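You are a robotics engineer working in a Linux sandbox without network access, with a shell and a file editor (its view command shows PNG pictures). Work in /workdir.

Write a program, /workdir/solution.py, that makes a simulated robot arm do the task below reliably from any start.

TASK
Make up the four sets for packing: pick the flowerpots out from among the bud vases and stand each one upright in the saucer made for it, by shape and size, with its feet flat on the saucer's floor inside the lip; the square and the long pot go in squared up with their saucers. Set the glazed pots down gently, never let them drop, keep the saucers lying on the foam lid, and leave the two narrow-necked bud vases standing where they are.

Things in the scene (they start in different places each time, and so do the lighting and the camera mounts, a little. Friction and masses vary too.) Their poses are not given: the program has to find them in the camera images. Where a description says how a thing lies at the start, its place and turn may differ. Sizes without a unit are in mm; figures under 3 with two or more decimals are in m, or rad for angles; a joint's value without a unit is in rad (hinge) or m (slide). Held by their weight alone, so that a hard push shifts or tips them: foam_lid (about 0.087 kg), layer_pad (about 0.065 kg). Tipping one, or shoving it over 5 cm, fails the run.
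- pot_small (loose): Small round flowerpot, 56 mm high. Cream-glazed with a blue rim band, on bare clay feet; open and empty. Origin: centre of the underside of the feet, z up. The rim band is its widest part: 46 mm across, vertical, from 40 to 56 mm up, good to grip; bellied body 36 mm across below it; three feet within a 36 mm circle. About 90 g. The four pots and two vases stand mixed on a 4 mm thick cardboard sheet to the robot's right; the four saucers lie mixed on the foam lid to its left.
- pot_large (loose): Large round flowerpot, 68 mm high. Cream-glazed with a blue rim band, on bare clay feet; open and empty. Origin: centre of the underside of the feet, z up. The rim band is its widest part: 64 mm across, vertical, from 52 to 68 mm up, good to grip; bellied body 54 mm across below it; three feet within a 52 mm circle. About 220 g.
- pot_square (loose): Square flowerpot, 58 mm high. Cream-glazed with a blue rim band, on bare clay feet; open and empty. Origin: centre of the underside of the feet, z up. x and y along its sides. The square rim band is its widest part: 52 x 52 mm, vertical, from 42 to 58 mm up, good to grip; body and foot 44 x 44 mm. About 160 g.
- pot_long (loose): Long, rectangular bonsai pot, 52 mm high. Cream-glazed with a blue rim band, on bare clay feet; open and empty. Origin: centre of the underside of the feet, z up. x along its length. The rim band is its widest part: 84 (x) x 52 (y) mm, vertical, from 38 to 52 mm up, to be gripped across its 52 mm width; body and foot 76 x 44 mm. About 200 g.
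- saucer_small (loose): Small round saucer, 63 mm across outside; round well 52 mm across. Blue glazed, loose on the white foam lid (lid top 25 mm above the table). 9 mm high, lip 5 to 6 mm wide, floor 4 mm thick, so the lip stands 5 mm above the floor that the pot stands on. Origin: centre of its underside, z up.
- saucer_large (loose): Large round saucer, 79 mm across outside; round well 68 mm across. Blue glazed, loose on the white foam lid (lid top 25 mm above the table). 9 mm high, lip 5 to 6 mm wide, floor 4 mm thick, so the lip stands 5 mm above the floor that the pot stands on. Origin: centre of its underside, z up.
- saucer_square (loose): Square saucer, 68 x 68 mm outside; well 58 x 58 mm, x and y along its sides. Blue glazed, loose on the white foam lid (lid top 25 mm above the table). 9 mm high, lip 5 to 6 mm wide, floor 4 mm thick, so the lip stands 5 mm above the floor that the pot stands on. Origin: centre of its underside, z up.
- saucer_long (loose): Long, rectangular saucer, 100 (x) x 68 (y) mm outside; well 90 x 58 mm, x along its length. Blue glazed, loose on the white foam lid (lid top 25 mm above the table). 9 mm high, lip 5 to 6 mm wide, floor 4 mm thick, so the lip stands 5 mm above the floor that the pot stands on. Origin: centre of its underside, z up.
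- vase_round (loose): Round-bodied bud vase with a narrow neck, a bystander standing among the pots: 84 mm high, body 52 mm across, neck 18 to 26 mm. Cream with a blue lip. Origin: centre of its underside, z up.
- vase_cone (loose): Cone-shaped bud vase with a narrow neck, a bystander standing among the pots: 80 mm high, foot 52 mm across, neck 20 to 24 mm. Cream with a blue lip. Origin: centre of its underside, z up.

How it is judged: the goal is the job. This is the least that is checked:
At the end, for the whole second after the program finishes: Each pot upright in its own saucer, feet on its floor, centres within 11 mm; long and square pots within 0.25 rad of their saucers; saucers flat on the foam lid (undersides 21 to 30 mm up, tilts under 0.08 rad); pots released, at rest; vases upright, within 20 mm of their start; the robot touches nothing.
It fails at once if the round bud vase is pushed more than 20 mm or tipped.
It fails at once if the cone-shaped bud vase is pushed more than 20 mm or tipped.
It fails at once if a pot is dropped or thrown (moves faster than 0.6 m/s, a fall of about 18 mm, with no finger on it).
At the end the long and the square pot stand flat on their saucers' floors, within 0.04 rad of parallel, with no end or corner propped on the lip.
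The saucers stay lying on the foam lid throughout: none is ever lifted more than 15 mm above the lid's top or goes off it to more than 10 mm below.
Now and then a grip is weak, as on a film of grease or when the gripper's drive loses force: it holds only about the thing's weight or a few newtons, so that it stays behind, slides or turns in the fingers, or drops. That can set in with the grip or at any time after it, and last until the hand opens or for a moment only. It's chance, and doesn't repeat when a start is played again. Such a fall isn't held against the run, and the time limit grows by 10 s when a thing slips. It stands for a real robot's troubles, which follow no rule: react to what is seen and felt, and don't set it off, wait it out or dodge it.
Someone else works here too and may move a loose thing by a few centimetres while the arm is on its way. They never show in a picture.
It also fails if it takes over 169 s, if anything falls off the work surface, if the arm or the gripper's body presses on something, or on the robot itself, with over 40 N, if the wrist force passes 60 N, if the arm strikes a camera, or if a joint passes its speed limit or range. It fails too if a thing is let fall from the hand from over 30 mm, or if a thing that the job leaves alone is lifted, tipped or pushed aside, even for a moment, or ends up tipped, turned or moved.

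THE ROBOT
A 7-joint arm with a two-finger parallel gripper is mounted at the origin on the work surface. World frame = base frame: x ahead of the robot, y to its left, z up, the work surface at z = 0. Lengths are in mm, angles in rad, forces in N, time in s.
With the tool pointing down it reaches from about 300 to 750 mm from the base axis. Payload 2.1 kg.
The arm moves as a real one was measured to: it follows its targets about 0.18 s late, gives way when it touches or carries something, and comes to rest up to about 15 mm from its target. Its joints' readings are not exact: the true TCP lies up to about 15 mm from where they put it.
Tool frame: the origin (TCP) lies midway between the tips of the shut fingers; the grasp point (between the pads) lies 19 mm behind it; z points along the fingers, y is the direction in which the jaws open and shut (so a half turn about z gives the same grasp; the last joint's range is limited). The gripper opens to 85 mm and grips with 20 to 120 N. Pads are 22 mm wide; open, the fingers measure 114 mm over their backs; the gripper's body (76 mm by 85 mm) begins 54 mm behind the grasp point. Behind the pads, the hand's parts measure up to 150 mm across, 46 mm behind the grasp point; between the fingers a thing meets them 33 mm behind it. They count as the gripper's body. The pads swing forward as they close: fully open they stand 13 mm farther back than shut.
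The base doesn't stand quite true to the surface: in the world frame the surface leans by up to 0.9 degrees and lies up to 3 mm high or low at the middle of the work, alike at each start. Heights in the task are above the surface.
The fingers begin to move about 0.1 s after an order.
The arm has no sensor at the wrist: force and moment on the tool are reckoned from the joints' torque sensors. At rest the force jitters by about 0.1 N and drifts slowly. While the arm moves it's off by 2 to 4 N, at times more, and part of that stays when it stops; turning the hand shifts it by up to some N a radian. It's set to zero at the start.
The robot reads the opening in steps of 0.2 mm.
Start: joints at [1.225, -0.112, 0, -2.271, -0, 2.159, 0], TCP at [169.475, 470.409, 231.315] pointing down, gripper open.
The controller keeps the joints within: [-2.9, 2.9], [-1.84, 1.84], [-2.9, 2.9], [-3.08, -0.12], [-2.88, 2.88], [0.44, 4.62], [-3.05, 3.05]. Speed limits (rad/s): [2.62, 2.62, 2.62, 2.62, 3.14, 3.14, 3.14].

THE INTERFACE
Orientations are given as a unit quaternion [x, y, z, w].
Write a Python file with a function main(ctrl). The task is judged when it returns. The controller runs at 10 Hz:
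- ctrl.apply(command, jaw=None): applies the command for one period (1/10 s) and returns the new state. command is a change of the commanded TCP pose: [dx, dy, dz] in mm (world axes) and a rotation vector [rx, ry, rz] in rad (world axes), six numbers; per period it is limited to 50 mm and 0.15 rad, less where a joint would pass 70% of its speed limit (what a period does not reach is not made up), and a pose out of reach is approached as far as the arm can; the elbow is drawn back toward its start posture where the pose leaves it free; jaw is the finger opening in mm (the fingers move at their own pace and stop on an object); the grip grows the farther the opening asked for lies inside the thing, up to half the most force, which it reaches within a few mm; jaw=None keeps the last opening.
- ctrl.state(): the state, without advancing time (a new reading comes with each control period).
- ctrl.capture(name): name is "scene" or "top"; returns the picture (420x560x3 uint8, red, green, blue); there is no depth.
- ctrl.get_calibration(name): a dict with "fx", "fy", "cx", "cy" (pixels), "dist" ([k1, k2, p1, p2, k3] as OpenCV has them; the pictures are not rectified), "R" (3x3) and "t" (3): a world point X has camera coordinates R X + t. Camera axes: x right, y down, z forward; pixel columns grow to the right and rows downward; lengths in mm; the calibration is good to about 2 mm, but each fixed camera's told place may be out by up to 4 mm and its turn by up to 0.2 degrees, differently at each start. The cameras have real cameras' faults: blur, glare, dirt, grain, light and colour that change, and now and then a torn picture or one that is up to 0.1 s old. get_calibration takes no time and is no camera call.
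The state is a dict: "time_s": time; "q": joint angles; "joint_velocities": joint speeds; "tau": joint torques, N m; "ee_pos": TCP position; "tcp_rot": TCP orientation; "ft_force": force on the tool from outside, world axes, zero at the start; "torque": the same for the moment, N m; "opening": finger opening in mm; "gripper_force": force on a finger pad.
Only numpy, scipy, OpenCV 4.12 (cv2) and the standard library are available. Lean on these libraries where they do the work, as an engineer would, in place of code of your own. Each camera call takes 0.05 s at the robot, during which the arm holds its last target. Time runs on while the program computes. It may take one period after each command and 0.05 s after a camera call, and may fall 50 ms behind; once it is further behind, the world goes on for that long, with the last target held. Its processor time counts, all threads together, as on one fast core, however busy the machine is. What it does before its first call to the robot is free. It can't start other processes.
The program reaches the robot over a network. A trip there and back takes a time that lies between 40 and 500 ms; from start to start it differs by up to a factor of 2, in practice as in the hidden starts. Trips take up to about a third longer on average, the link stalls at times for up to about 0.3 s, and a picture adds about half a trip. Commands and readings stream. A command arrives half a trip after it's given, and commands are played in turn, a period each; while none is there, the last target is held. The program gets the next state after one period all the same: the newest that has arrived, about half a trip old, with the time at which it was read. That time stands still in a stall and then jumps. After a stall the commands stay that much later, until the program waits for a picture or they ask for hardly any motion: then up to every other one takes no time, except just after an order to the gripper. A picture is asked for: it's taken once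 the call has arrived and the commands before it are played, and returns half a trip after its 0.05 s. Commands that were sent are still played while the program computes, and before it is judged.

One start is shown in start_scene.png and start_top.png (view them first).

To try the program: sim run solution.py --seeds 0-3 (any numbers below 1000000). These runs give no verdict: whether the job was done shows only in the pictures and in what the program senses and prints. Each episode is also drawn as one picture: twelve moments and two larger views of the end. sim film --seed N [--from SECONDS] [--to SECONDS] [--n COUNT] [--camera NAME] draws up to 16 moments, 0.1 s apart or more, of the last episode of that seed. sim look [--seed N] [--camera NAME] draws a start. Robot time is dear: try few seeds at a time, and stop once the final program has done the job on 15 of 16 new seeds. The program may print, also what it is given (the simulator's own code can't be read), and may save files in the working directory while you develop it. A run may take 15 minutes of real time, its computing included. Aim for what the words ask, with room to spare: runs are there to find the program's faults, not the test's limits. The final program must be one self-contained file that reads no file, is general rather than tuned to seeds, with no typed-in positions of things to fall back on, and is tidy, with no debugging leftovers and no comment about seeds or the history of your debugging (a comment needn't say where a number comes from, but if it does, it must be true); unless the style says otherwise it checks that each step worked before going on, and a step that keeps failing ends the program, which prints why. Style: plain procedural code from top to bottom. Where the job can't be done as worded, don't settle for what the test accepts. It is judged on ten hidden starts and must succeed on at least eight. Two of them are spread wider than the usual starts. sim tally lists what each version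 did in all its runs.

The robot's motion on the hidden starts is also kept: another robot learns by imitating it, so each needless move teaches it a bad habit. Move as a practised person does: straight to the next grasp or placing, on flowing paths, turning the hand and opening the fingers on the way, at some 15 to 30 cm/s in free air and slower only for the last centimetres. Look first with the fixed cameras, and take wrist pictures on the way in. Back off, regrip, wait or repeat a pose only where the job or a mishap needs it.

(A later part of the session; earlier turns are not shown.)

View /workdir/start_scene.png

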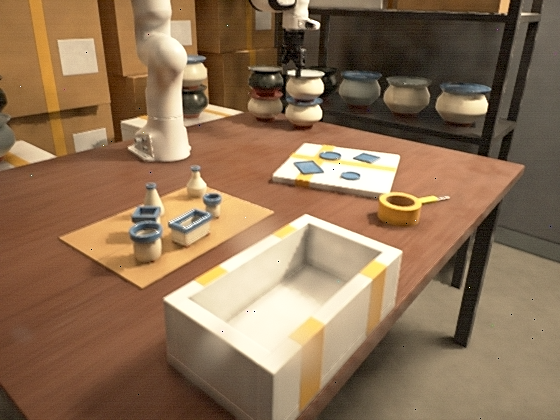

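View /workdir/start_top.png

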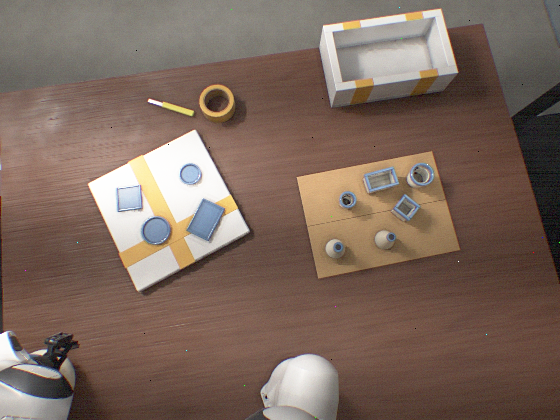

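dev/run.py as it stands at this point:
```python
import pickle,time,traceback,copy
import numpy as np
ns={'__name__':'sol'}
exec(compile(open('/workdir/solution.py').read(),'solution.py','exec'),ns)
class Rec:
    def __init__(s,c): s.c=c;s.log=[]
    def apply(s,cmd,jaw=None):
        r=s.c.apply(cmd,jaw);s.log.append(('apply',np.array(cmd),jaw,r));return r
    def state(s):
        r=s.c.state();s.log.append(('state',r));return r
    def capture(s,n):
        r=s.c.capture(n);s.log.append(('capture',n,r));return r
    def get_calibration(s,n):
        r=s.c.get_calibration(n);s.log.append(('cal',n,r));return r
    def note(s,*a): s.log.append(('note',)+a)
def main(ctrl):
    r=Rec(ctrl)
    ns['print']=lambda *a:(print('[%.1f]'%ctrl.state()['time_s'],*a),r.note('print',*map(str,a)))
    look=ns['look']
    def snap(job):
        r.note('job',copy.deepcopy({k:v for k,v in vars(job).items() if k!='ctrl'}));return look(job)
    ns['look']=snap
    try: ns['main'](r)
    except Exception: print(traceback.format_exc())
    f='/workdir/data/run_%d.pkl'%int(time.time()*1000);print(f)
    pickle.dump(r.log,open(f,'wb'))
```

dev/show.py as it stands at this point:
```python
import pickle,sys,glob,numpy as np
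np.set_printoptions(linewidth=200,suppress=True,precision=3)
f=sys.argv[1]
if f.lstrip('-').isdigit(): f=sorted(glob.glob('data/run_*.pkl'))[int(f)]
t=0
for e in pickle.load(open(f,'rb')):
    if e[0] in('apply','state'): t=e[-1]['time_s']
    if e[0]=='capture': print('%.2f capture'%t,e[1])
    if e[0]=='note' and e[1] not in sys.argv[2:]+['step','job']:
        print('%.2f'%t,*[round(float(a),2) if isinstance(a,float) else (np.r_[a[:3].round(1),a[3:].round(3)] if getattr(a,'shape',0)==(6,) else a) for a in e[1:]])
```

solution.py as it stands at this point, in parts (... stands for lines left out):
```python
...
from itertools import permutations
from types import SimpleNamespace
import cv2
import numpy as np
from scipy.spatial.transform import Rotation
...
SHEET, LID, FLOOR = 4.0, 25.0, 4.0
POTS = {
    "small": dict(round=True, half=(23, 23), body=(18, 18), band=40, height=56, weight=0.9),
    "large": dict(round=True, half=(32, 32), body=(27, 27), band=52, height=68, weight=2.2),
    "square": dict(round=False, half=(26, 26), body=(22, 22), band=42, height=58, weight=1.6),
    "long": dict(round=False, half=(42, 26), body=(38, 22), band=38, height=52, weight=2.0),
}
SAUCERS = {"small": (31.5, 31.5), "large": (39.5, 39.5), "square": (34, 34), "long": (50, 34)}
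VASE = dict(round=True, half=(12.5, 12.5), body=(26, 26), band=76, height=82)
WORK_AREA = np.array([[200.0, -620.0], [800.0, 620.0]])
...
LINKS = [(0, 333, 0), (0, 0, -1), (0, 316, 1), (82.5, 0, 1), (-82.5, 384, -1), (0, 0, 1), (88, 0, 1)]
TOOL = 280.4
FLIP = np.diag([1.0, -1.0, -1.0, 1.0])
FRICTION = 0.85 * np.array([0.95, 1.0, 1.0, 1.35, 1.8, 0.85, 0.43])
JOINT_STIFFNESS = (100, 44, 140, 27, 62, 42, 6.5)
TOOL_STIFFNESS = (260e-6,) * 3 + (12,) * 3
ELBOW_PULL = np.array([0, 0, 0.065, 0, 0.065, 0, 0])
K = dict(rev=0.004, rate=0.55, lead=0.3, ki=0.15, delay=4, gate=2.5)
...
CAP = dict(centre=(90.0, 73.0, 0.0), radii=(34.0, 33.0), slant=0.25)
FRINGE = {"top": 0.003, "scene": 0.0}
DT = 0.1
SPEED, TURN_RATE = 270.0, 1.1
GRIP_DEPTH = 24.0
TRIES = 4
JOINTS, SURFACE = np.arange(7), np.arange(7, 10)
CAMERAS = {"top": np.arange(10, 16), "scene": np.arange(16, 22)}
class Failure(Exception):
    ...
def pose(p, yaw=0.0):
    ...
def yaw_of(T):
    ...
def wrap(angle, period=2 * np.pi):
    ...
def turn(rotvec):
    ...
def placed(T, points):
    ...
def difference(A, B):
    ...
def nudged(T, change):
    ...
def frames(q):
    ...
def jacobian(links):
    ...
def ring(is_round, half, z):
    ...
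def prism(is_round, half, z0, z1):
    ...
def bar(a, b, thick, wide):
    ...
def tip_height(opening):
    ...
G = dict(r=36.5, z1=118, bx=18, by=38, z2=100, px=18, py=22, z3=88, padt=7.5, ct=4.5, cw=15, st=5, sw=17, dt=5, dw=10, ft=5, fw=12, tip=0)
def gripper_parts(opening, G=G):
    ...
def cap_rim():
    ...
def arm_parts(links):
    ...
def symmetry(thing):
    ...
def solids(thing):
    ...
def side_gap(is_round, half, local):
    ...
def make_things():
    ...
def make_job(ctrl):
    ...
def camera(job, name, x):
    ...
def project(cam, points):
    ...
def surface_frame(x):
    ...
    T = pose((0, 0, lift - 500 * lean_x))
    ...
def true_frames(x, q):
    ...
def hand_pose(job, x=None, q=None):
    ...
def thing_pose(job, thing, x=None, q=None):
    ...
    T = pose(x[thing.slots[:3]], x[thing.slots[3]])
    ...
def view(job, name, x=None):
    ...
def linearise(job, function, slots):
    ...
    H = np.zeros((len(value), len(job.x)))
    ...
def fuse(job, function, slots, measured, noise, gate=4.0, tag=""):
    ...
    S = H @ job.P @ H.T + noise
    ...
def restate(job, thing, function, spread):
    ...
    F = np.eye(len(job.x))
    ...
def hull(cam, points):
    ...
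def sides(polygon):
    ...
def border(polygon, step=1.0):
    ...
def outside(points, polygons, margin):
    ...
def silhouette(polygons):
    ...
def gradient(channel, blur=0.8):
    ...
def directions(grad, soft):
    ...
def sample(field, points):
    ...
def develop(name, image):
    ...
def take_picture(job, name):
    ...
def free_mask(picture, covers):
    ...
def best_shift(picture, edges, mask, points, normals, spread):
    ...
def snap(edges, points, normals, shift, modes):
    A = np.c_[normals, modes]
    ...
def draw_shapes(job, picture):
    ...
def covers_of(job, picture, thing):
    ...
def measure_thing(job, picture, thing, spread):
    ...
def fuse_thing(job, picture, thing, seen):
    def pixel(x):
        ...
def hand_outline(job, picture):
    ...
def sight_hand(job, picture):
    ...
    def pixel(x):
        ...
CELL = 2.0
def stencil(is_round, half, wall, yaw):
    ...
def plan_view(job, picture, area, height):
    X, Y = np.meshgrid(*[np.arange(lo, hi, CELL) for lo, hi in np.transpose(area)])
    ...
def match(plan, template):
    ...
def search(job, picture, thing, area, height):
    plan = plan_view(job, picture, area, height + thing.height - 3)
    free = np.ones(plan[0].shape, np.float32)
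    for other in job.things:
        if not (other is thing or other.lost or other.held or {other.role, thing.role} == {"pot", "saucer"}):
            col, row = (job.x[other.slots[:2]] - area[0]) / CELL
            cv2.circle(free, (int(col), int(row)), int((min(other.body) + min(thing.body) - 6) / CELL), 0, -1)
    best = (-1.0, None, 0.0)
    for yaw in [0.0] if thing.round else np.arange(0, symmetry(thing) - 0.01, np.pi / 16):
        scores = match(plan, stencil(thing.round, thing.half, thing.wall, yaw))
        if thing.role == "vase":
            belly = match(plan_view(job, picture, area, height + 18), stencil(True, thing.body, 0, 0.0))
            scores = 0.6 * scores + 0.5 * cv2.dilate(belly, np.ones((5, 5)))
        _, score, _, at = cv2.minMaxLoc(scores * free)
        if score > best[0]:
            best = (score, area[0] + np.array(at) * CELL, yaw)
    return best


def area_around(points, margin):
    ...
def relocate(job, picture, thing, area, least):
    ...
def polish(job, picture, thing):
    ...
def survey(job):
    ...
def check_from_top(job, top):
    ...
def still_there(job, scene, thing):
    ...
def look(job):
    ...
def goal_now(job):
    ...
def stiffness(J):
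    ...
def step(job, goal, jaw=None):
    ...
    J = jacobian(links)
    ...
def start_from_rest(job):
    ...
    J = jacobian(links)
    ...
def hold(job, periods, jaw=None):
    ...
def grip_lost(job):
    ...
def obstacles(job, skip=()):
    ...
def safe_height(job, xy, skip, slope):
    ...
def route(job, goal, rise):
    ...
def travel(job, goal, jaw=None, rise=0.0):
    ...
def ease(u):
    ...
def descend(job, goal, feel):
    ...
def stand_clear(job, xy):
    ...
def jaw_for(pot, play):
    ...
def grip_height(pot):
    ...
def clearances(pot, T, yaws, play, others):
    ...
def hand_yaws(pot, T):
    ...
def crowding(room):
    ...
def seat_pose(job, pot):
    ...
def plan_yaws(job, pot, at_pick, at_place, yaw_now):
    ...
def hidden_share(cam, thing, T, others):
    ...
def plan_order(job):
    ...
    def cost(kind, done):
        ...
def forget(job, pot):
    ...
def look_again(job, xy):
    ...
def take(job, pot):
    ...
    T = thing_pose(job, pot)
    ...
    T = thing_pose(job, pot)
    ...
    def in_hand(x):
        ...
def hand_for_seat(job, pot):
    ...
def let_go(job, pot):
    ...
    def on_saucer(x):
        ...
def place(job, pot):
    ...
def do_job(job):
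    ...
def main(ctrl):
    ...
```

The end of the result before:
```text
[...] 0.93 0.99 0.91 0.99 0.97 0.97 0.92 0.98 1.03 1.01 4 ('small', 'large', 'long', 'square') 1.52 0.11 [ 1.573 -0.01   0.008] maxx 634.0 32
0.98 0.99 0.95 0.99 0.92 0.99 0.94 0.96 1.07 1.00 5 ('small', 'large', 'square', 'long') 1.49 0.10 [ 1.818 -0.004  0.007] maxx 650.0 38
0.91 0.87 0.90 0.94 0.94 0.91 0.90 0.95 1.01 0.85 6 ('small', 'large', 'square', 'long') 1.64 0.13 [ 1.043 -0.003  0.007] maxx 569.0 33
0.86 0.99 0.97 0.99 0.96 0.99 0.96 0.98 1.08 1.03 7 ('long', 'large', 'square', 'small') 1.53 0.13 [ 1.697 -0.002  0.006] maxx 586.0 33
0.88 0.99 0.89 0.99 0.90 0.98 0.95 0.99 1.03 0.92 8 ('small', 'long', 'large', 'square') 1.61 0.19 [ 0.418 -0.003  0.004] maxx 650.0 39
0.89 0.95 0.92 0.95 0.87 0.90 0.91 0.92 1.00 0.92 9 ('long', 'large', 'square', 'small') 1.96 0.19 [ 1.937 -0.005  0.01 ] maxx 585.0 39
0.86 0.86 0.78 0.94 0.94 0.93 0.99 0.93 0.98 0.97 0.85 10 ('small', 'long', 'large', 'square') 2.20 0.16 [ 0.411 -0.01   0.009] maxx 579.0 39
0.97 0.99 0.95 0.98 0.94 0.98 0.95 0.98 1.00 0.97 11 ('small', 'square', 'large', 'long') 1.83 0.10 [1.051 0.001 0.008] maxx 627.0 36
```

```bash
cd /workdir; sim run dev/run.py --seeds 1-2; python3 dev/show.py -2 search | grep -v "fuse top .* \(pot\|saucer\|vase\)\|yaw"| cut -c1-170 | head -230
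```

```text
seed 1: ran (26.03 s, 0.95 s of it while the program computed)
  peaks (forces smoothed over 0.04 s; joint_speed as a share of its limit): {'wrist_N': 14.26, 'joint_speed': 0.29}
  printed:
    [9.3] the small saucer is not where it was
    [13.7] the small saucer is not where it was
    [18.1] the small saucer is not where it was
    [22.5] the small saucer is not where it was
    [24.6] stopped: cannot seat the small pot
    /workdir/data/run_1799224686445.pkl
seed 2: ran (52.51 s, 1.08 s of it while the program computed)
  peaks (forces smoothed over 0.04 s; joint_speed as a share of its limit): {'wrist_N': 10.23, 'joint_speed': 0.27}
  printed:
    [51.0] long [-0.5 -0.1] -0.002
    [51.0] large [ 0.7 -2.1] 0
    [51.0] square [ 0.  -0.5] -0.001
    [51.0] small [-1. -1.] 0
    [51.0] [-3.5000e-03  7.9000e-03  6.9000e-03 -9.9000e-03  8.3000e-03 -1.0600e-02
     -5.0000e-04  2.4014e+00 -5.5000e-03  1.0200e-02  1.2667e+00  5.7760e-01
      4.1430e-01  1.0000e-03 -2.6000e-03 -1.6000e-03  1.1678e+00 -1.2587e+00
     -2.4048e+00  8.0000e-04  1.3000e-03  1.0000e-03]
    /workdir/data/run_1799224746440.pkl
seed 1 drawn, picture: /workdir/pics/film_17_1.png
seed 2 drawn, picture: /workdir/pics/film_17_2.png
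2 run
0.00 capture top
0.13 capture scene
1.13 fuse scene long saucer sc0.93 sh1.00 [-0.69  0.  ] [ 0.184 -0.311] [1.623 1.517] 0.24
1.13 fuse scene large saucer sc0.94 sh1.00 [-0.91  0.  ] [ 0.187 -0.224] [0.702 0.591] 0.49
1.13 fuse scene square saucer sc0.96 sh1.00 [0.41 0.  ] [0.07  0.422] [0.674 0.549] 0.77
1.13 fuse scene long pot sc0.89 sh1.00 [-0.62  0.  ] [-0.358  1.962] [0.996 1.501] 1.36
1.13 fuse scene large pot sc0.96 sh0.75 [-0.31  0.  ] [0.034 0.039] [5.826 2.364] 0.02
1.13 fuse scene square pot sc0.95 sh1.00 [-0.31  0.  ] [-0.393  0.644] [0.603 0.577] 1.29
1.13 fuse scene small pot sc0.90 sh1.00 [-0.62  0.  ] [0.157 0.161] [0.665 0.767] 0.3
1.13 fuse scene hand sc0.70 -0.47 blur0.0 [-2.009  3.116] [1.319 1.624] 2.21
1.13 plan small pot namespace(cost=np.float64(8.66061180369989), pick=np.float64(2.7755575615628914e-17), place=np.float64(-0.2617993877991499), room=np.float64(60.0))
5.04 capture top
5.23 capture scene
5.44 fuse top hand sc0.92 0.18 blur0.3 [0.37  1.923] [3.005 1.404] 1.37
5.44 fuse scene hand sc0.87 -0.71 blur0.6 [ 0.516 -0.743] [1.001 1.013] 0.87
5.44 still small pot 0.9 (np.float64(0.8894269187233131), np.float64(0.8983050847457628), array([-0.034,  0.07 ])) (np.float64(0.9134865358091337), array([-0.055,  0.025]
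5.44 fuse scene small pot sc0.89 sh0.90 [-0.73  0.  ] [-0.034  0.07 ] [0.955 0.973] 0.08
5.55 desc [  3.8    -0.8   -41.9     0.005  -0.001   0.008] 39.83 1.15 0.0
5.62 desc [  3.7    -0.9   -41.9     0.005  -0.      0.008] 35.28 1.33 0.0
5.72 desc [  3.7    -1.4   -41.4     0.006  -0.001   0.008] 28.83 1.51 0.0
5.84 desc [  3.3    -2.5   -39.2     0.007  -0.001   0.003] 21.38 2.14 0.0
5.94 desc [  3.     -2.7   -34.2     0.007  -0.001  -0.002] 13.86 2.15 0.0
6.03 desc [  2.8    -2.3   -27.7     0.008  -0.002  -0.005] 7.18 2.09 0.0
6.14 desc [  3.     -1.7   -18.5     0.008  -0.003  -0.005] 2.27 0.9 0.0
6.24 desc [  3.4    -1.3   -10.      0.008  -0.004  -0.003] 0.05 1.05 0.0
6.34 desc [ 3.7   -1.2   -2.7    0.009 -0.005 -0.   ] 0.0 0.16 0.0
6.44 desc [ 4.    -1.3    2.1    0.009 -0.005  0.002] 0.0 0.36 0.0
6.54 close [ 3.9   -1.5    3.8    0.008 -0.005  0.002] 71.93 0.0
6.64 close [ 2.9   -1.6    3.4    0.007 -0.003  0.003] 71.93 0.0
6.74 close [ 1.4   -1.3    2.5    0.007 -0.001  0.003] 60.16 0.0
6.82 close [ 0.7   -0.6    2.     0.008  0.     0.003] 49.06 0.5
6.94 close [-1.2   -0.3    0.3    0.008  0.004  0.003] 44.4 61.04
7.03 close [-0.8   -0.8    1.1    0.007  0.002  0.003] 44.4 61.06
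8.94 capture top
9.15 capture scene
9.34 fuse top hand sc0.98 0.33 blur0.0 [ 0.126 -0.403] [0.614 0.613] 0.67
9.34 fuse scene hand sc0.77 -0.52 blur0.1 [0.581 0.289] [0.5   0.519] 1.3
9.34 still small saucer 0.0 None (np.float64(0.6001231077426845), array([-1.205,  8.197]))
9.34 print the small saucer is not where it was
11.13 capture top
11.34 capture scene
11.53 fuse top hand sc0.98 0.37 blur0.8 [-0.147 -0.068] [0.705 0.682] 0.24
11.53 fuse scene hand sc0.73 -0.53 blur0.0 [-0.073 -0.445] [0.489 0.518] 0.88
13.32 capture top
13.53 capture scene
13.70 fuse top hand sc0.98 0.38 blur0.2 [ 0.224 -0.011] [0.429 0.433] 0.52
13.70 fuse scene hand sc0.76 -0.60 blur0.0 [0.241 0.39 ] [0.436 0.461] 1.01
13.70 still small saucer 0.0 None (np.float64(0.7406914703966843), array([1.902, 8.385]))
13.70 print the small saucer is not where it was
15.50 capture top
15.75 capture scene
15.93 fuse top hand sc0.99 0.40 blur0.5 [-0.225  0.244] [0.518 0.511] 0.64
15.93 fuse scene hand sc0.72 -0.57 blur0.1 [-0.091 -0.145] [0.457 0.49 ] 0.36
17.73 capture top
17.93 capture scene
18.11 fuse top hand sc0.99 0.32 blur0.2 [ 0.171 -0.057] [0.403 0.407] 0.45
18.11 fuse scene hand sc0.73 -0.62 blur0.0 [0.146 0.267] [0.431 0.457] 0.67
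18.11 still small saucer 0.0 None (np.float64(0.6298679035707073), array([1.377, 8.758]))
18.11 print the small saucer is not where it was
19.93 capture top
20.13 capture scene
20.31 fuse top hand sc0.98 0.32 blur0.7 [-0.115 -0.08 ] [0.519 0.518] 0.27
20.31 fuse scene hand sc0.76 -0.60 blur0.0 [-0.115 -0.197] [0.421 0.463] 0.51
22.08 capture top
22.30 capture scene
22.47 fuse top hand sc0.98 0.32 blur0.2 [ 0.152 -0.043] [0.385 0.389] 0.41
22.47 fuse scene hand sc0.74 -0.58 blur0.0 [0.169 0.206] [0.419 0.449] 0.61
22.47 still small saucer 0.0 None (np.float64(0.6750638832413673), array([1.57 , 8.684]))
22.47 print the small saucer is not where it was
24.27 capture top
24.47 capture scene
24.64 fuse top hand sc0.98 0.31 blur0.8 [-0.006 -0.096] [0.514 0.514] 0.19
24.64 fuse scene hand sc0.76 -0.58 blur0.1 [-0.079 -0.18 ] [0.413 0.456] 0.44
24.64 print stopped: cannot seat the small pot
```

```bash
cd /workdir; python3 - <<'E'
s=open('solution.py').read()
s=s.replace('''        if not (other is thing or other.lost or other.held or {other.role, thing.role} == {"pot", "saucer"}):''','''        stacked = (thing.role, other.role) == ("pot", "saucer") or (other.seated and other.kind == thing.kind)
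        if not (other is thing or other.lost or other.held or stacked):''')
open('solution.py','w').write(s)
E
python3 dev/show.py -1 search | grep -v "yaw"| cut -c1-170 | sed -n 14,260p
```

View /workdir/pics/film_17_2.png

```text
1.34 fuse scene large saucer sc0.90 sh1.00 [-1.19  0.  ] [-0.953 -0.544] [0.673 0.592] 1.6
1.34 fuse scene square saucer sc0.91 sh1.00 [-1.29  0.  ] [0.721 0.463] [0.672 0.652] 1.16
1.34 fuse scene small saucer sc0.92 sh1.00 [-1.05  0.  ] [ 0.147 -1.131] [0.625 0.688] 1.69
1.34 fuse scene long pot sc0.92 sh1.00 [-0.11  0.  ] [0.538 1.726] [0.903 1.466] 1.28
1.34 fuse scene large pot sc0.98 sh1.00 [-0.76  0.  ] [ 0.194 -0.287] [0.803 0.829] 0.41
1.34 fuse scene square pot sc0.96 sh1.00 [-0.61  0.  ] [ 0.606 -0.028] [0.576 0.549] 1.06
1.34 fuse scene small pot sc0.96 sh1.00 [-0.62  0.  ] [ 0.072 -0.381] [0.549 0.532] 0.73
1.34 fuse scene hand sc0.58 -0.13 blur0.0 [-1.068  4.212] [1.361 1.606] 2.63
1.34 plan small pot namespace(cost=np.float64(0.32958990873996413), pick=np.float64(0.7853981633974485), place=np.float64(0.7853981633974485), room=np.float64(23.19770294
5.26 capture top
5.60 capture scene
5.91 fuse top hand sc0.99 0.51 blur0.5 [-0.675 -0.237] [2.557 2.077] 0.27
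5.91 fuse scene hand sc0.82 -0.29 blur0.3 [ 1.682 -1.189] [0.897 1.358] 1.99
5.91 fuse top large pot sc0.97 sh1.00 [-0.35  0.06] [ 0.024 -0.072] [0.462 0.458] 0.16
5.91 fuse top long saucer sc0.97 sh1.00 [-0.1  0. ] [-0.002 -0.011] [0.462 0.461] 0.03
5.91 fuse top large saucer sc0.95 sh1.00 [-0.55  0.  ] [-0.086 -0.238] [0.469 0.465] 0.55
5.91 fuse top square saucer sc0.95 sh1.00 [-0.31  0.  ] [0.085 0.046] [0.47  0.462] 0.21
5.91 fuse top small saucer sc0.97 sh1.00 [-0.68  0.  ] [ 0.095 -0.113] [0.474 0.465] 0.31
5.91 still small pot 0.96 (np.float64(0.9440028837761296), np.float64(0.7586206896551724), array([-0.048, -0.158])) (np.float64(0.9550845774887582), array([-0.056, -0.19 
5.91 fuse scene small pot sc0.94 sh0.76 [-0.6  0. ] [-0.048 -0.158] [1.097 1.099] 0.15
6.08 desc [ -3.3    -4.7   -41.7    -0.      0.006   0.004] 41.1 0.92 0.0
6.17 desc [ -3.3    -4.7   -41.7    -0.      0.006   0.004] 37.9 1.2 0.0
6.24 desc [ -3.3    -4.8   -41.6    -0.      0.006   0.004] 32.31 1.14 0.0
6.37 desc [ -3.4    -4.9   -41.1     0.      0.005   0.002] 25.26 1.02 0.0
6.44 desc [ -3.5    -5.    -40.5    -0.001   0.005   0.001] 17.66 1.5 0.0
6.58 desc [ -3.1    -3.5   -35.8    -0.001   0.005   0.004] 10.44 1.4 0.0
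6.67 desc [ -1.9    -1.6   -29.8     0.001   0.003   0.007] 4.51 1.01 0.0
6.74 desc [ -1.1    -0.4   -24.6     0.003  -0.      0.007] 0.79 0.74 0.0
6.88 desc [  0.1     0.7   -12.8     0.006  -0.004   0.005] 0.0 0.96 0.0
6.97 desc [ 0.6    0.6   -5.7    0.006 -0.006  0.005] 0.0 0.77 0.0
7.05 close [ 1.     0.5   -1.     0.007 -0.007  0.004] 71.93 0.0
7.16 close [ 1.3    0.4    3.     0.007 -0.008  0.004] 71.93 0.0
7.28 close [ 0.7   -0.2    3.6    0.006 -0.006  0.003] 71.48 0.0
7.37 close [ 0.2   -0.6    3.8    0.005 -0.005  0.003] 59.05 0.0
7.46 close [-0.5   -0.6    3.9    0.004 -0.002  0.003] 45.29 0.67
7.58 close [-1.2   -0.5    3.     0.003  0.002  0.002] 43.51 61.66
7.67 close [-0.9   -0.8    3.5    0.002  0.001 -0.   ] 43.51 62.05
10.48 capture top
10.86 capture scene
11.12 fuse top hand sc0.96 0.08 blur0.3 [0.009 0.108] [0.929 0.747] 0.14
11.12 fuse scene hand sc0.76 -1.20 blur0.1 [-0.456  0.696] [0.672 0.786] 1.07
11.12 fuse top long pot sc0.96 sh1.00 [0.2  0.15] [-0.12  0.04] [0.461 0.455] 0.27
11.12 fuse top square pot sc0.95 sh1.00 [-0.08  0.16] [0.063 0.08 ] [0.465 0.46 ] 0.22
11.12 still small saucer 0.92 (np.float64(0.9364339869777754), np.float64(0.9298245614035088), array([-0.072,  0.297])) (np.float64(0.9364339869777754), array([-0.072,  0
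11.12 fuse scene small saucer sc0.94 sh0.93 [-2.05  0.  ] [-0.072  0.297] [0.729 0.704] 0.44
11.25 desc [ -0.9    -3.2   -27.3    -0.001   0.008   0.004] 26.3 -1.98 61.73
11.34 desc [ -0.9    -3.2   -27.4    -0.001   0.008   0.004] 23.66 -1.88 61.73
11.45 desc [ -0.9    -3.2   -27.3    -0.001   0.008   0.004] 20.08 -1.85 61.73
11.55 desc [ -0.8    -3.    -26.9    -0.001   0.007   0.004] 16.25 -1.25 61.73
11.63 desc [ -0.3    -2.5   -25.4     0.      0.005   0.005] 12.86 -1.33 61.73
11.75 desc [  0.6    -1.2   -21.7     0.002   0.      0.006] 10.57 -0.56 61.73
11.84 desc [  0.6    -0.7   -18.      0.002  -0.001   0.007] 10.0 -0.46 61.73
11.95 desc [  0.5    -0.6   -13.3     0.001  -0.002   0.007] 7.8 0.08 61.73
12.05 desc [ 0.4   -0.7   -9.8    0.001 -0.002  0.007] 5.6 -0.35 61.73
12.15 desc [ 0.3   -0.6   -7.7    0.001 -0.002  0.007] 3.4 -0.37 61.73
12.24 desc [ 0.1   -0.5   -6.6    0.    -0.002  0.006] 1.2 -0.52 61.73
12.36 desc [-0.2   -0.2   -4.9    0.    -0.001  0.005] -1.0 -0.19 61.73
12.43 desc [-0.4   -0.    -3.6    0.    -0.     0.005] -3.2 -0.22 61.73
12.55 desc [-0.6    0.4   -1.     0.    -0.     0.003] -5.4 -0.49 61.73
12.63 desc [-0.8    0.6    0.8    0.     0.     0.003] -7.6 12.88 63.27
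12.63 touch small pot True -0.61 [-0.8    0.6    0.8    0.     0.     0.003]
12.63 fuse contact [0.609] [1.447] 0.42
13.14 plan long pot namespace(cost=np.float64(1.3619734541212654), pick=np.float64(-0.7267681987761427), place=np.float64(0.8075125944719826), room=np.float64(30.59606330
16.06 capture top
16.34 capture scene
16.67 fuse top hand sc0.96 0.35 blur0.5 [0.658 0.54 ] [0.578 0.58 ] 1.5
16.67 fuse scene hand sc0.79 -0.09 blur0.0 [-0.076 -0.823] [0.559 0.678] 1.21
16.67 fuse top small pot sc0.80 sh1.00 [-0.17 -0.11] [-0.133  1.047] [0.654 0.711] 1.47
16.67 still long pot 0.92 (np.float64(0.9603580587492815), np.float64(1.0), array([-0.07 ,  0.489])) (np.float64(0.9634359245341452), array([-0.067,  0.495]))
16.67 fuse scene long pot sc0.96 sh1.00 [-0.13  0.  ] [-0.07   0.489] [0.848 0.855] 0.58
16.77 desc [  2.2    -2.6   -42.6     0.002  -0.006   0.007] 40.85 0.59 0.0
16.79 desc [  2.2    -2.7   -42.5     0.002  -0.006   0.007] 36.29 0.67 0.0
16.98 desc [  2.     -2.9   -42.5     0.002  -0.006   0.006] 29.8 0.59 0.0
17.06 desc [  1.7    -3.2   -42.3     0.003  -0.006   0.005] 22.28 0.41 0.0
17.17 desc [  1.3    -3.4   -41.7     0.003  -0.005   0.003] 14.65 0.9 0.0
17.27 desc [  0.6    -3.1   -38.3     0.004  -0.004  -0.   ] 7.81 1.06 0.0
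17.36 desc [  0.4    -2.6   -33.1     0.005  -0.003  -0.002] 2.66 1.51 0.0
17.46 desc [  0.6    -1.8   -24.6     0.005  -0.003  -0.002] 0.12 -0.12 0.0
17.57 desc [  1.2    -1.3   -13.9     0.005  -0.005  -0.002] 0.0 0.01 0.0
17.68 desc [ 1.7   -1.2   -5.8    0.005 -0.006 -0.002] 0.0 0.04 0.0
17.77 close [ 2.    -1.4    0.3    0.005 -0.007 -0.002] 77.92 0.0
17.86 close [ 2.1   -1.6    3.     0.005 -0.007 -0.001] 77.92 0.0
17.98 close [ 1.8   -1.7    3.7    0.005 -0.006  0.001] 77.92 0.0
18.08 close [ 1.6   -1.5    3.9    0.005 -0.005  0.003] 69.93 0.0
18.18 close [ 1.6   -1.4    4.1    0.005 -0.005  0.003] 55.5 0.0
18.27 close [ 1.1   -1.     3.1    0.006 -0.003  0.003] 51.06 63.64
18.35 close [ 1.3   -1.3    3.6    0.005 -0.004  0.003] 51.06 63.72
21.48 capture top
21.84 capture scene
22.12 fuse top hand sc0.99 0.56 blur0.1 [-0.647 -0.378] [0.566 0.597] 1.29
22.12 fuse scene hand sc0.72 -0.95 blur0.2 [0.415 0.452] [0.493 0.557] 1.2
22.12 fuse top small pot sc0.86 sh1.00 [-0.32 -0.  ] [ 0.179 -0.038] [0.474 0.486] 0.39
22.12 fuse scene long pot sc0.94 sh0.60 [-0.24  0.  ] [ 0.275 -0.123] [0.821 0.786] 0.36
22.12 still long saucer 0.9 (np.float64(0.8662766114734086), np.float64(1.0), array([-0.245,  0.219])) (np.float64(0.9062959171991215), array([-0.401,  0.144]))
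22.12 fuse scene long saucer sc0.87 sh1.00 [-0.61  0.  ] [-0.245  0.219] [0.692 0.653] 0.49
22.25 desc [  1.3     2.    -31.9     0.006   0.006   0.004] 30.74 -2.2 63.64
22.37 desc [  1.3     2.    -31.9     0.006   0.006   0.004] 27.75 -2.22 63.64
22.47 desc [  1.3     2.1   -31.8     0.006   0.006   0.005] 23.63 -2.29 63.64
22.55 desc [  1.2     2.3   -31.1     0.005   0.005   0.005] 19.1 -2.15 63.64
22.65 desc [  1.      2.3   -29.2     0.004   0.004   0.006] 14.85 -1.71 63.64
22.76 desc [  1.      2.    -25.4     0.002   0.003   0.006] 11.6 -1.07 63.64
22.82 desc [  1.      1.4   -22.5     0.      0.002   0.006] 10.04 -1.21 63.64
22.98 desc [  1.5     0.4   -15.2    -0.002  -0.001   0.004] 7.84 -0.92 63.64
23.07 desc [  1.6     0.4   -11.2    -0.001  -0.002   0.004] 5.64 -0.88 63.64
23.18 desc [ 1.8    0.5   -7.9    0.    -0.002  0.004] 3.44 -0.79 63.64
23.27 desc [ 1.8    0.5   -6.     0.001 -0.002  0.003] 1.24 -0.54 63.64
23.37 desc [ 1.6    0.3   -4.3    0.001 -0.001  0.003] -0.96 -0.16 63.64
23.46 desc [ 1.5    0.2   -2.6    0.001 -0.001  0.003] -3.16 -0.4 63.64
23.57 desc [ 1.3    0.1   -0.5    0.001 -0.     0.003] -5.36 -0.21 63.64
23.67 desc [ 0.7   -0.2    0.5    0.001  0.002  0.003] -7.56 3.29 64.17
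23.76 desc [ 0.5   -0.3    0.5    0.001  0.003  0.003] -9.76 3.82 64.21
23.76 touch long pot True -0.52 [ 0.5   -0.3    0.5    0.001  0.003  0.003]
23.76 fuse contact [0.521] [1.403] 0.37
24.24 plan large pot namespace(cost=np.float64(0.16200315331836468), pick=np.float64(0.7853981633974485), place=np.float64(0.7853981633974481), room=np.float64(60.0))
27.77 capture top
28.12 capture scene
28.52 fuse top hand sc0.93 0.35 blur0.7 [0.026 0.001] [0.6   0.576] 0.04
28.52 fuse scene hand sc0.84 -0.37 blur0.2 [0.367 1.076] [0.516 0.585] 1.94
28.52 fuse top long pot sc0.90 sh1.00 [ 0.63 -0.05] [0.055 0.237] [0.57  0.518] 0.46
28.52 still large pot 0.98 (np.float64(0.9753980235456836), np.float64(0.8247422680412371), array([-0.289, -0.069])) (np.float64(0.9753980235456836), array([-0.289, -0.06
28.52 fuse scene large pot sc0.98 sh0.82 [-0.74  0.  ] [-0.289 -0.069] [1.023 1.026] 0.29
28.61 desc [ -0.5    -2.6   -45.5     0.002  -0.004   0.003] 43.81 0.48 0.0
28.71 desc [ -0.5    -2.7   -45.5     0.002  -0.004   0.003] 39.23 0.55 0.0
28.81 desc [ -0.6    -2.7   -45.5     0.002  -0.004   0.003] 32.66 0.66 0.0
28.91 desc [ -0.8    -3.1   -45.      0.002  -0.005   0.   ] 24.97 1.08 0.0
29.01 desc [ -1.3    -2.9   -42.6     0.003  -0.004  -0.003] 17.05 1.26 0.0
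29.12 desc [ -1.4    -2.1   -36.3     0.004  -0.004  -0.006] 9.75 1.22 0.0
29.22 desc [ -1.     -1.1   -28.      0.004  -0.005  -0.006] 3.96 1.07 0.0
29.31 desc [ -0.4    -0.7   -20.      0.004  -0.006  -0.006] 0.55 0.5 0.0
29.41 desc [  0.1    -0.9   -11.4     0.004  -0.006  -0.005] 0.0 0.67 0.0
29.49 desc [ 0.3   -1.2   -5.2    0.004 -0.007 -0.003] 0.0 1.12 0.0
29.61 close [ 0.3   -1.6    1.1    0.004 -0.007  0.001] 85.03 0.0
29.71 close [ 0.2   -1.7    3.5    0.003 -0.007  0.003] 85.03 0.0
29.79 close [-0.    -1.6    3.7    0.003 -0.005  0.005] 85.03 0.0
29.91 close [-0.1   -1.2    3.8    0.004 -0.004  0.006] 72.82 0.0
30.01 close [-0.5   -0.7    2.9    0.005 -0.002  0.006] 61.27 68.03
30.10 close [-0.8   -0.6    2.1    0.005 -0.001  0.007] 61.27 68.02
34.08 capture top
34.63 capture scene
34.92 fuse top hand sc0.87 0.12 blur0.6 [ 0.497 -0.033] [0.547 0.544] 0.91
34.92 fuse scene hand sc0.85 -0.35 blur0.0 [-0.08  -0.255] [0.407 0.481] 0.57
34.92 fuse top long pot sc0.69 sh1.00 [ 0.5  -0.12] [0.025 0.036] [0.463 0.46 ] 0.09
34.92 fuse scene large pot sc0.91 sh0.39 [0.06 0.  ] [ 0.154 -0.867] [1.11  1.107] 0.79
34.92 still large saucer 0.9 (np.float64(0.8699892804793198), np.float64(0.7543859649122807), array([-0.851, -0.018])) (np.float64(0.9358318007698433), array([-3.48 , -1.
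34.92 fuse scene large saucer sc0.87 sh0.75 [-1.07  0.  ] [-0.851 -0.018] [0.903 0.842] 0.94
35.02 desc [ -1.8     1.    -27.4     0.002   0.002   0.01 ] 26.42 -3.13 68.09
35.10 desc [ -1.9     1.1   -27.4     0.002   0.002   0.01 ] 23.76 -2.97 68.09
35.21 desc [ -2.1     1.2   -27.4     0.002   0.002   0.011] 20.17 -3.07 68.09
35.32 desc [ -2.5     1.5   -27.2     0.003   0.003   0.011] 16.32 -2.73 68.09
35.42 desc [ -2.7     1.3   -25.7     0.003   0.004   0.009] 12.9 -2.34 68.09
35.49 desc [ -2.5     1.2   -23.6     0.002   0.003   0.007] 10.59 -1.84 68.08
35.61 desc [ -1.8     1.1   -18.5     0.002   0.002   0.006] 10.0 -2.26 68.08
35.72 desc [ -1.2     1.2   -13.4     0.003   0.001   0.005] 7.8 -2.54 68.09
35.83 desc [-1.     1.3   -9.5    0.003  0.001  0.005] 5.6 -1.89 68.09
35.92 desc [-1.1    1.5   -7.7    0.004  0.     0.005] 3.4 -2.15 68.09
36.01 desc [-1.2    1.4   -6.6    0.003  0.001  0.005] 1.2 -1.84 68.08
36.11 desc [-1.1    1.3   -5.2    0.002  0.001  0.004] -1.0 -1.81 68.08
36.21 desc [-0.8    1.1   -3.4    0.001  0.001  0.003] -3.2 -1.86 68.08
36.32 desc [-0.6    0.7   -1.3    0.     0.001  0.002] -5.4 -1.61 68.06
36.42 desc [-0.5    0.1    1.    -0.001  0.001  0.001] -7.6 -1.64 68.05
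36.50 desc [-0.6   -0.1    2.2   -0.002  0.002  0.001] -9.8 1.2 68.18
36.60 desc [-1.    -0.3    2.2   -0.003  0.003  0.   ] -12.0 4.4 68.64
36.60 touch large pot True -2.14 [-1.    -0.3    2.2   -0.003  0.003  0.   ]
36.60 fuse contact [2.139] [1.307] 1.64
37.13 plan square pot namespace(cost=np.float64(0.32639376330339553), pick=np.float64(0.9770887657579915), place=np.float64(0.9953394160177067), room=np.float64(23.463049
40.52 capture top
40.99 capture scene
41.26 fuse top hand sc0.99 0.60 blur0.1 [ 0.546 -0.165] [0.397 0.389] 1.45
41.26 fuse scene hand sc0.83 -0.65 blur0.1 [-0.029 -0.666] [0.413 0.457] 1.46
41.26 fuse top large pot sc0.77 sh1.00 [-0.03  0.38] [0.998 0.492] [0.568 0.595] 1.83
41.26 still square pot 0.96 (np.float64(0.9555256865552977), np.float64(0.825), array([0.409, 0.136])) (np.float64(0.9592785177629691), array([0.559, 0.125]))
41.26 fuse scene square pot sc0.96 sh0.82 [-0.65  0.  ] [0.409 0.136] [1.018 1.007] 0.42
41.37 desc [  0.8    -1.8   -43.      0.004  -0.005   0.007] 41.24 -0.5 0.0
41.42 desc [  0.8    -1.8   -43.      0.004  -0.005   0.007] 36.68 -0.71 0.0
41.57 desc [  0.6    -1.9   -42.9     0.004  -0.005   0.005] 30.17 -0.82 0.0
41.65 desc [  0.3    -2.1   -42.5     0.004  -0.004   0.003] 22.63 -0.37 0.0
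41.77 desc [ -0.4    -2.2   -39.2     0.004  -0.002   0.002] 14.96 0.1 0.0
41.86 desc [ -0.7    -2.    -35.1     0.002  -0.001   0.003] 8.05 0.26 0.0
41.95 desc [ -0.8    -1.4   -28.8     0.001  -0.      0.004] 2.82 0.25 0.0
42.07 desc [ -0.6    -0.8   -18.8     0.001  -0.001   0.005] 0.16 0.59 0.0
42.17 desc [ -0.2    -0.6   -10.2     0.002  -0.002   0.004] 0.0 0.74 0.0
42.24 desc [ 0.    -0.6   -4.5    0.003 -0.003  0.003] 0.0 0.85 0.0
42.37 close [ 0.3   -0.6    2.     0.004 -0.004  0.   ] 77.92 0.0
42.47 close [ 0.4   -0.6    3.7    0.005 -0.004 -0.001] 77.92 0.0
42.53 close [ 0.2   -0.5    3.7    0.005 -0.004 -0.002] 77.92 0.0
42.65 close [-0.    -0.3    3.7    0.005 -0.003 -0.003] 67.71 0.0
42.77 close [-0.1   -0.2    3.7    0.005 -0.002 -0.003] 51.06 60.04
42.84 close [-0.5   -0.2    2.8    0.006 -0.001 -0.003] 51.06 63.93
45.96 capture top
46.38 capture scene
46.68 fuse top hand sc0.90 0.05 blur0.0 [0.153 0.382] [0.508 0.487] 0.84
46.68 fuse scene hand sc0.68 -0.55 blur0.1 [0.261 0.015] [0.47 0.51] 0.56
46.68 still square saucer 0.91 (np.float64(0.9409982241230579), np.float64(0.8169014084507042), array([-0.462,  0.313])) (np.float64(0.9409982241230579), array([-0.462,  
46.68 fuse scene square saucer sc0.94 sh0.82 [-0.72  0.  ] [-0.462  0.313] [0.845 0.776] 0.69
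46.77 desc [  1.4    -0.3   -26.4     0.001   0.002   0.005] 25.41 -2.46 64.07
46.88 desc [  1.4    -0.3   -26.4     0.001   0.002   0.005] 22.85 -2.61 64.07
46.98 desc [  1.4    -0.3   -26.4     0.001   0.002   0.005] 19.39 -2.62 64.07
47.09 desc [  1.3    -0.    -26.2     0.002   0.002   0.005] 15.72 -2.19 64.07
47.17 desc [  1.1     0.4   -25.      0.002   0.001   0.006] 12.51 -2.45 64.07
47.27 desc [  0.7     0.9   -22.1     0.002   0.001   0.006] 10.43 -1.77 64.07
47.37 desc [  0.4     1.5   -17.7     0.002   0.001   0.006] 8.23 -1.66 64.07
47.44 desc [  0.2     1.8   -14.2     0.002  -0.      0.006] 6.03 -1.24 64.07
47.58 desc [ 0.     2.2   -9.     0.002 -0.001  0.007] 3.83 -1.49 64.07
47.69 desc [-0.     2.2   -6.2    0.001 -0.001  0.006] 1.63 -1.4 64.07
47.78 desc [-0.     1.9   -4.6    0.001 -0.001  0.006] -0.57 -1.21 64.07
47.88 desc [ 0.     1.5   -3.     0.001 -0.001  0.005] -2.77 -1.26 64.07
47.98 desc [ 0.1    1.1   -1.1    0.001 -0.001  0.004] -4.97 -1.3 64.07
48.07 desc [-0.2    0.6   -0.6   -0.     0.001  0.003] -7.17 4.68 64.71
48.07 touch square pot True 0.5 [-0.2    0.6   -0.6   -0.     0.001  0.003]
48.07 fuse contact [-0.5] [1.113] 0.45
50.48 capture top
50.78 capture scene
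51.05 fuse top hand sc0.86 0.12 blur0.3 [-0.257  0.286] [0.539 0.517] 0.73
51.05 fuse scene hand sc0.76 -0.74 blur0.1 [0.092 0.199] [0.425 0.45 ] 0.49
51.05 fuse top square pot sc0.77 sh1.00 [-0.15  0.19] [0.031 0.162] [0.504 0.504] 0.32
51.05 print long [-0.5 -0.1] -0.002
51.05 print large [ 0.7 -2.1] 0
51.05 print square [ 0.  -0.5] -0.001
51.05 print small [-1. -1.] 0
51.05 print [-3.5000e-03  7.9000e-03  6.9000e-03 -9.9000e-03  8.3000e-03 -1.0600e-02
 -5.0000e-04  2.4014e+00 -5.5000e-03  1.0200e-02  1.2667e+00  5.7760e-01
  4.1430e-01  1.0000e-03 -2.6000e-03 -1.6000e-03  1.1678e+00 -1.2587e+00
 -2.4048e+00  8.0000e-04  1.3000e-03  1.0000e-03]
```

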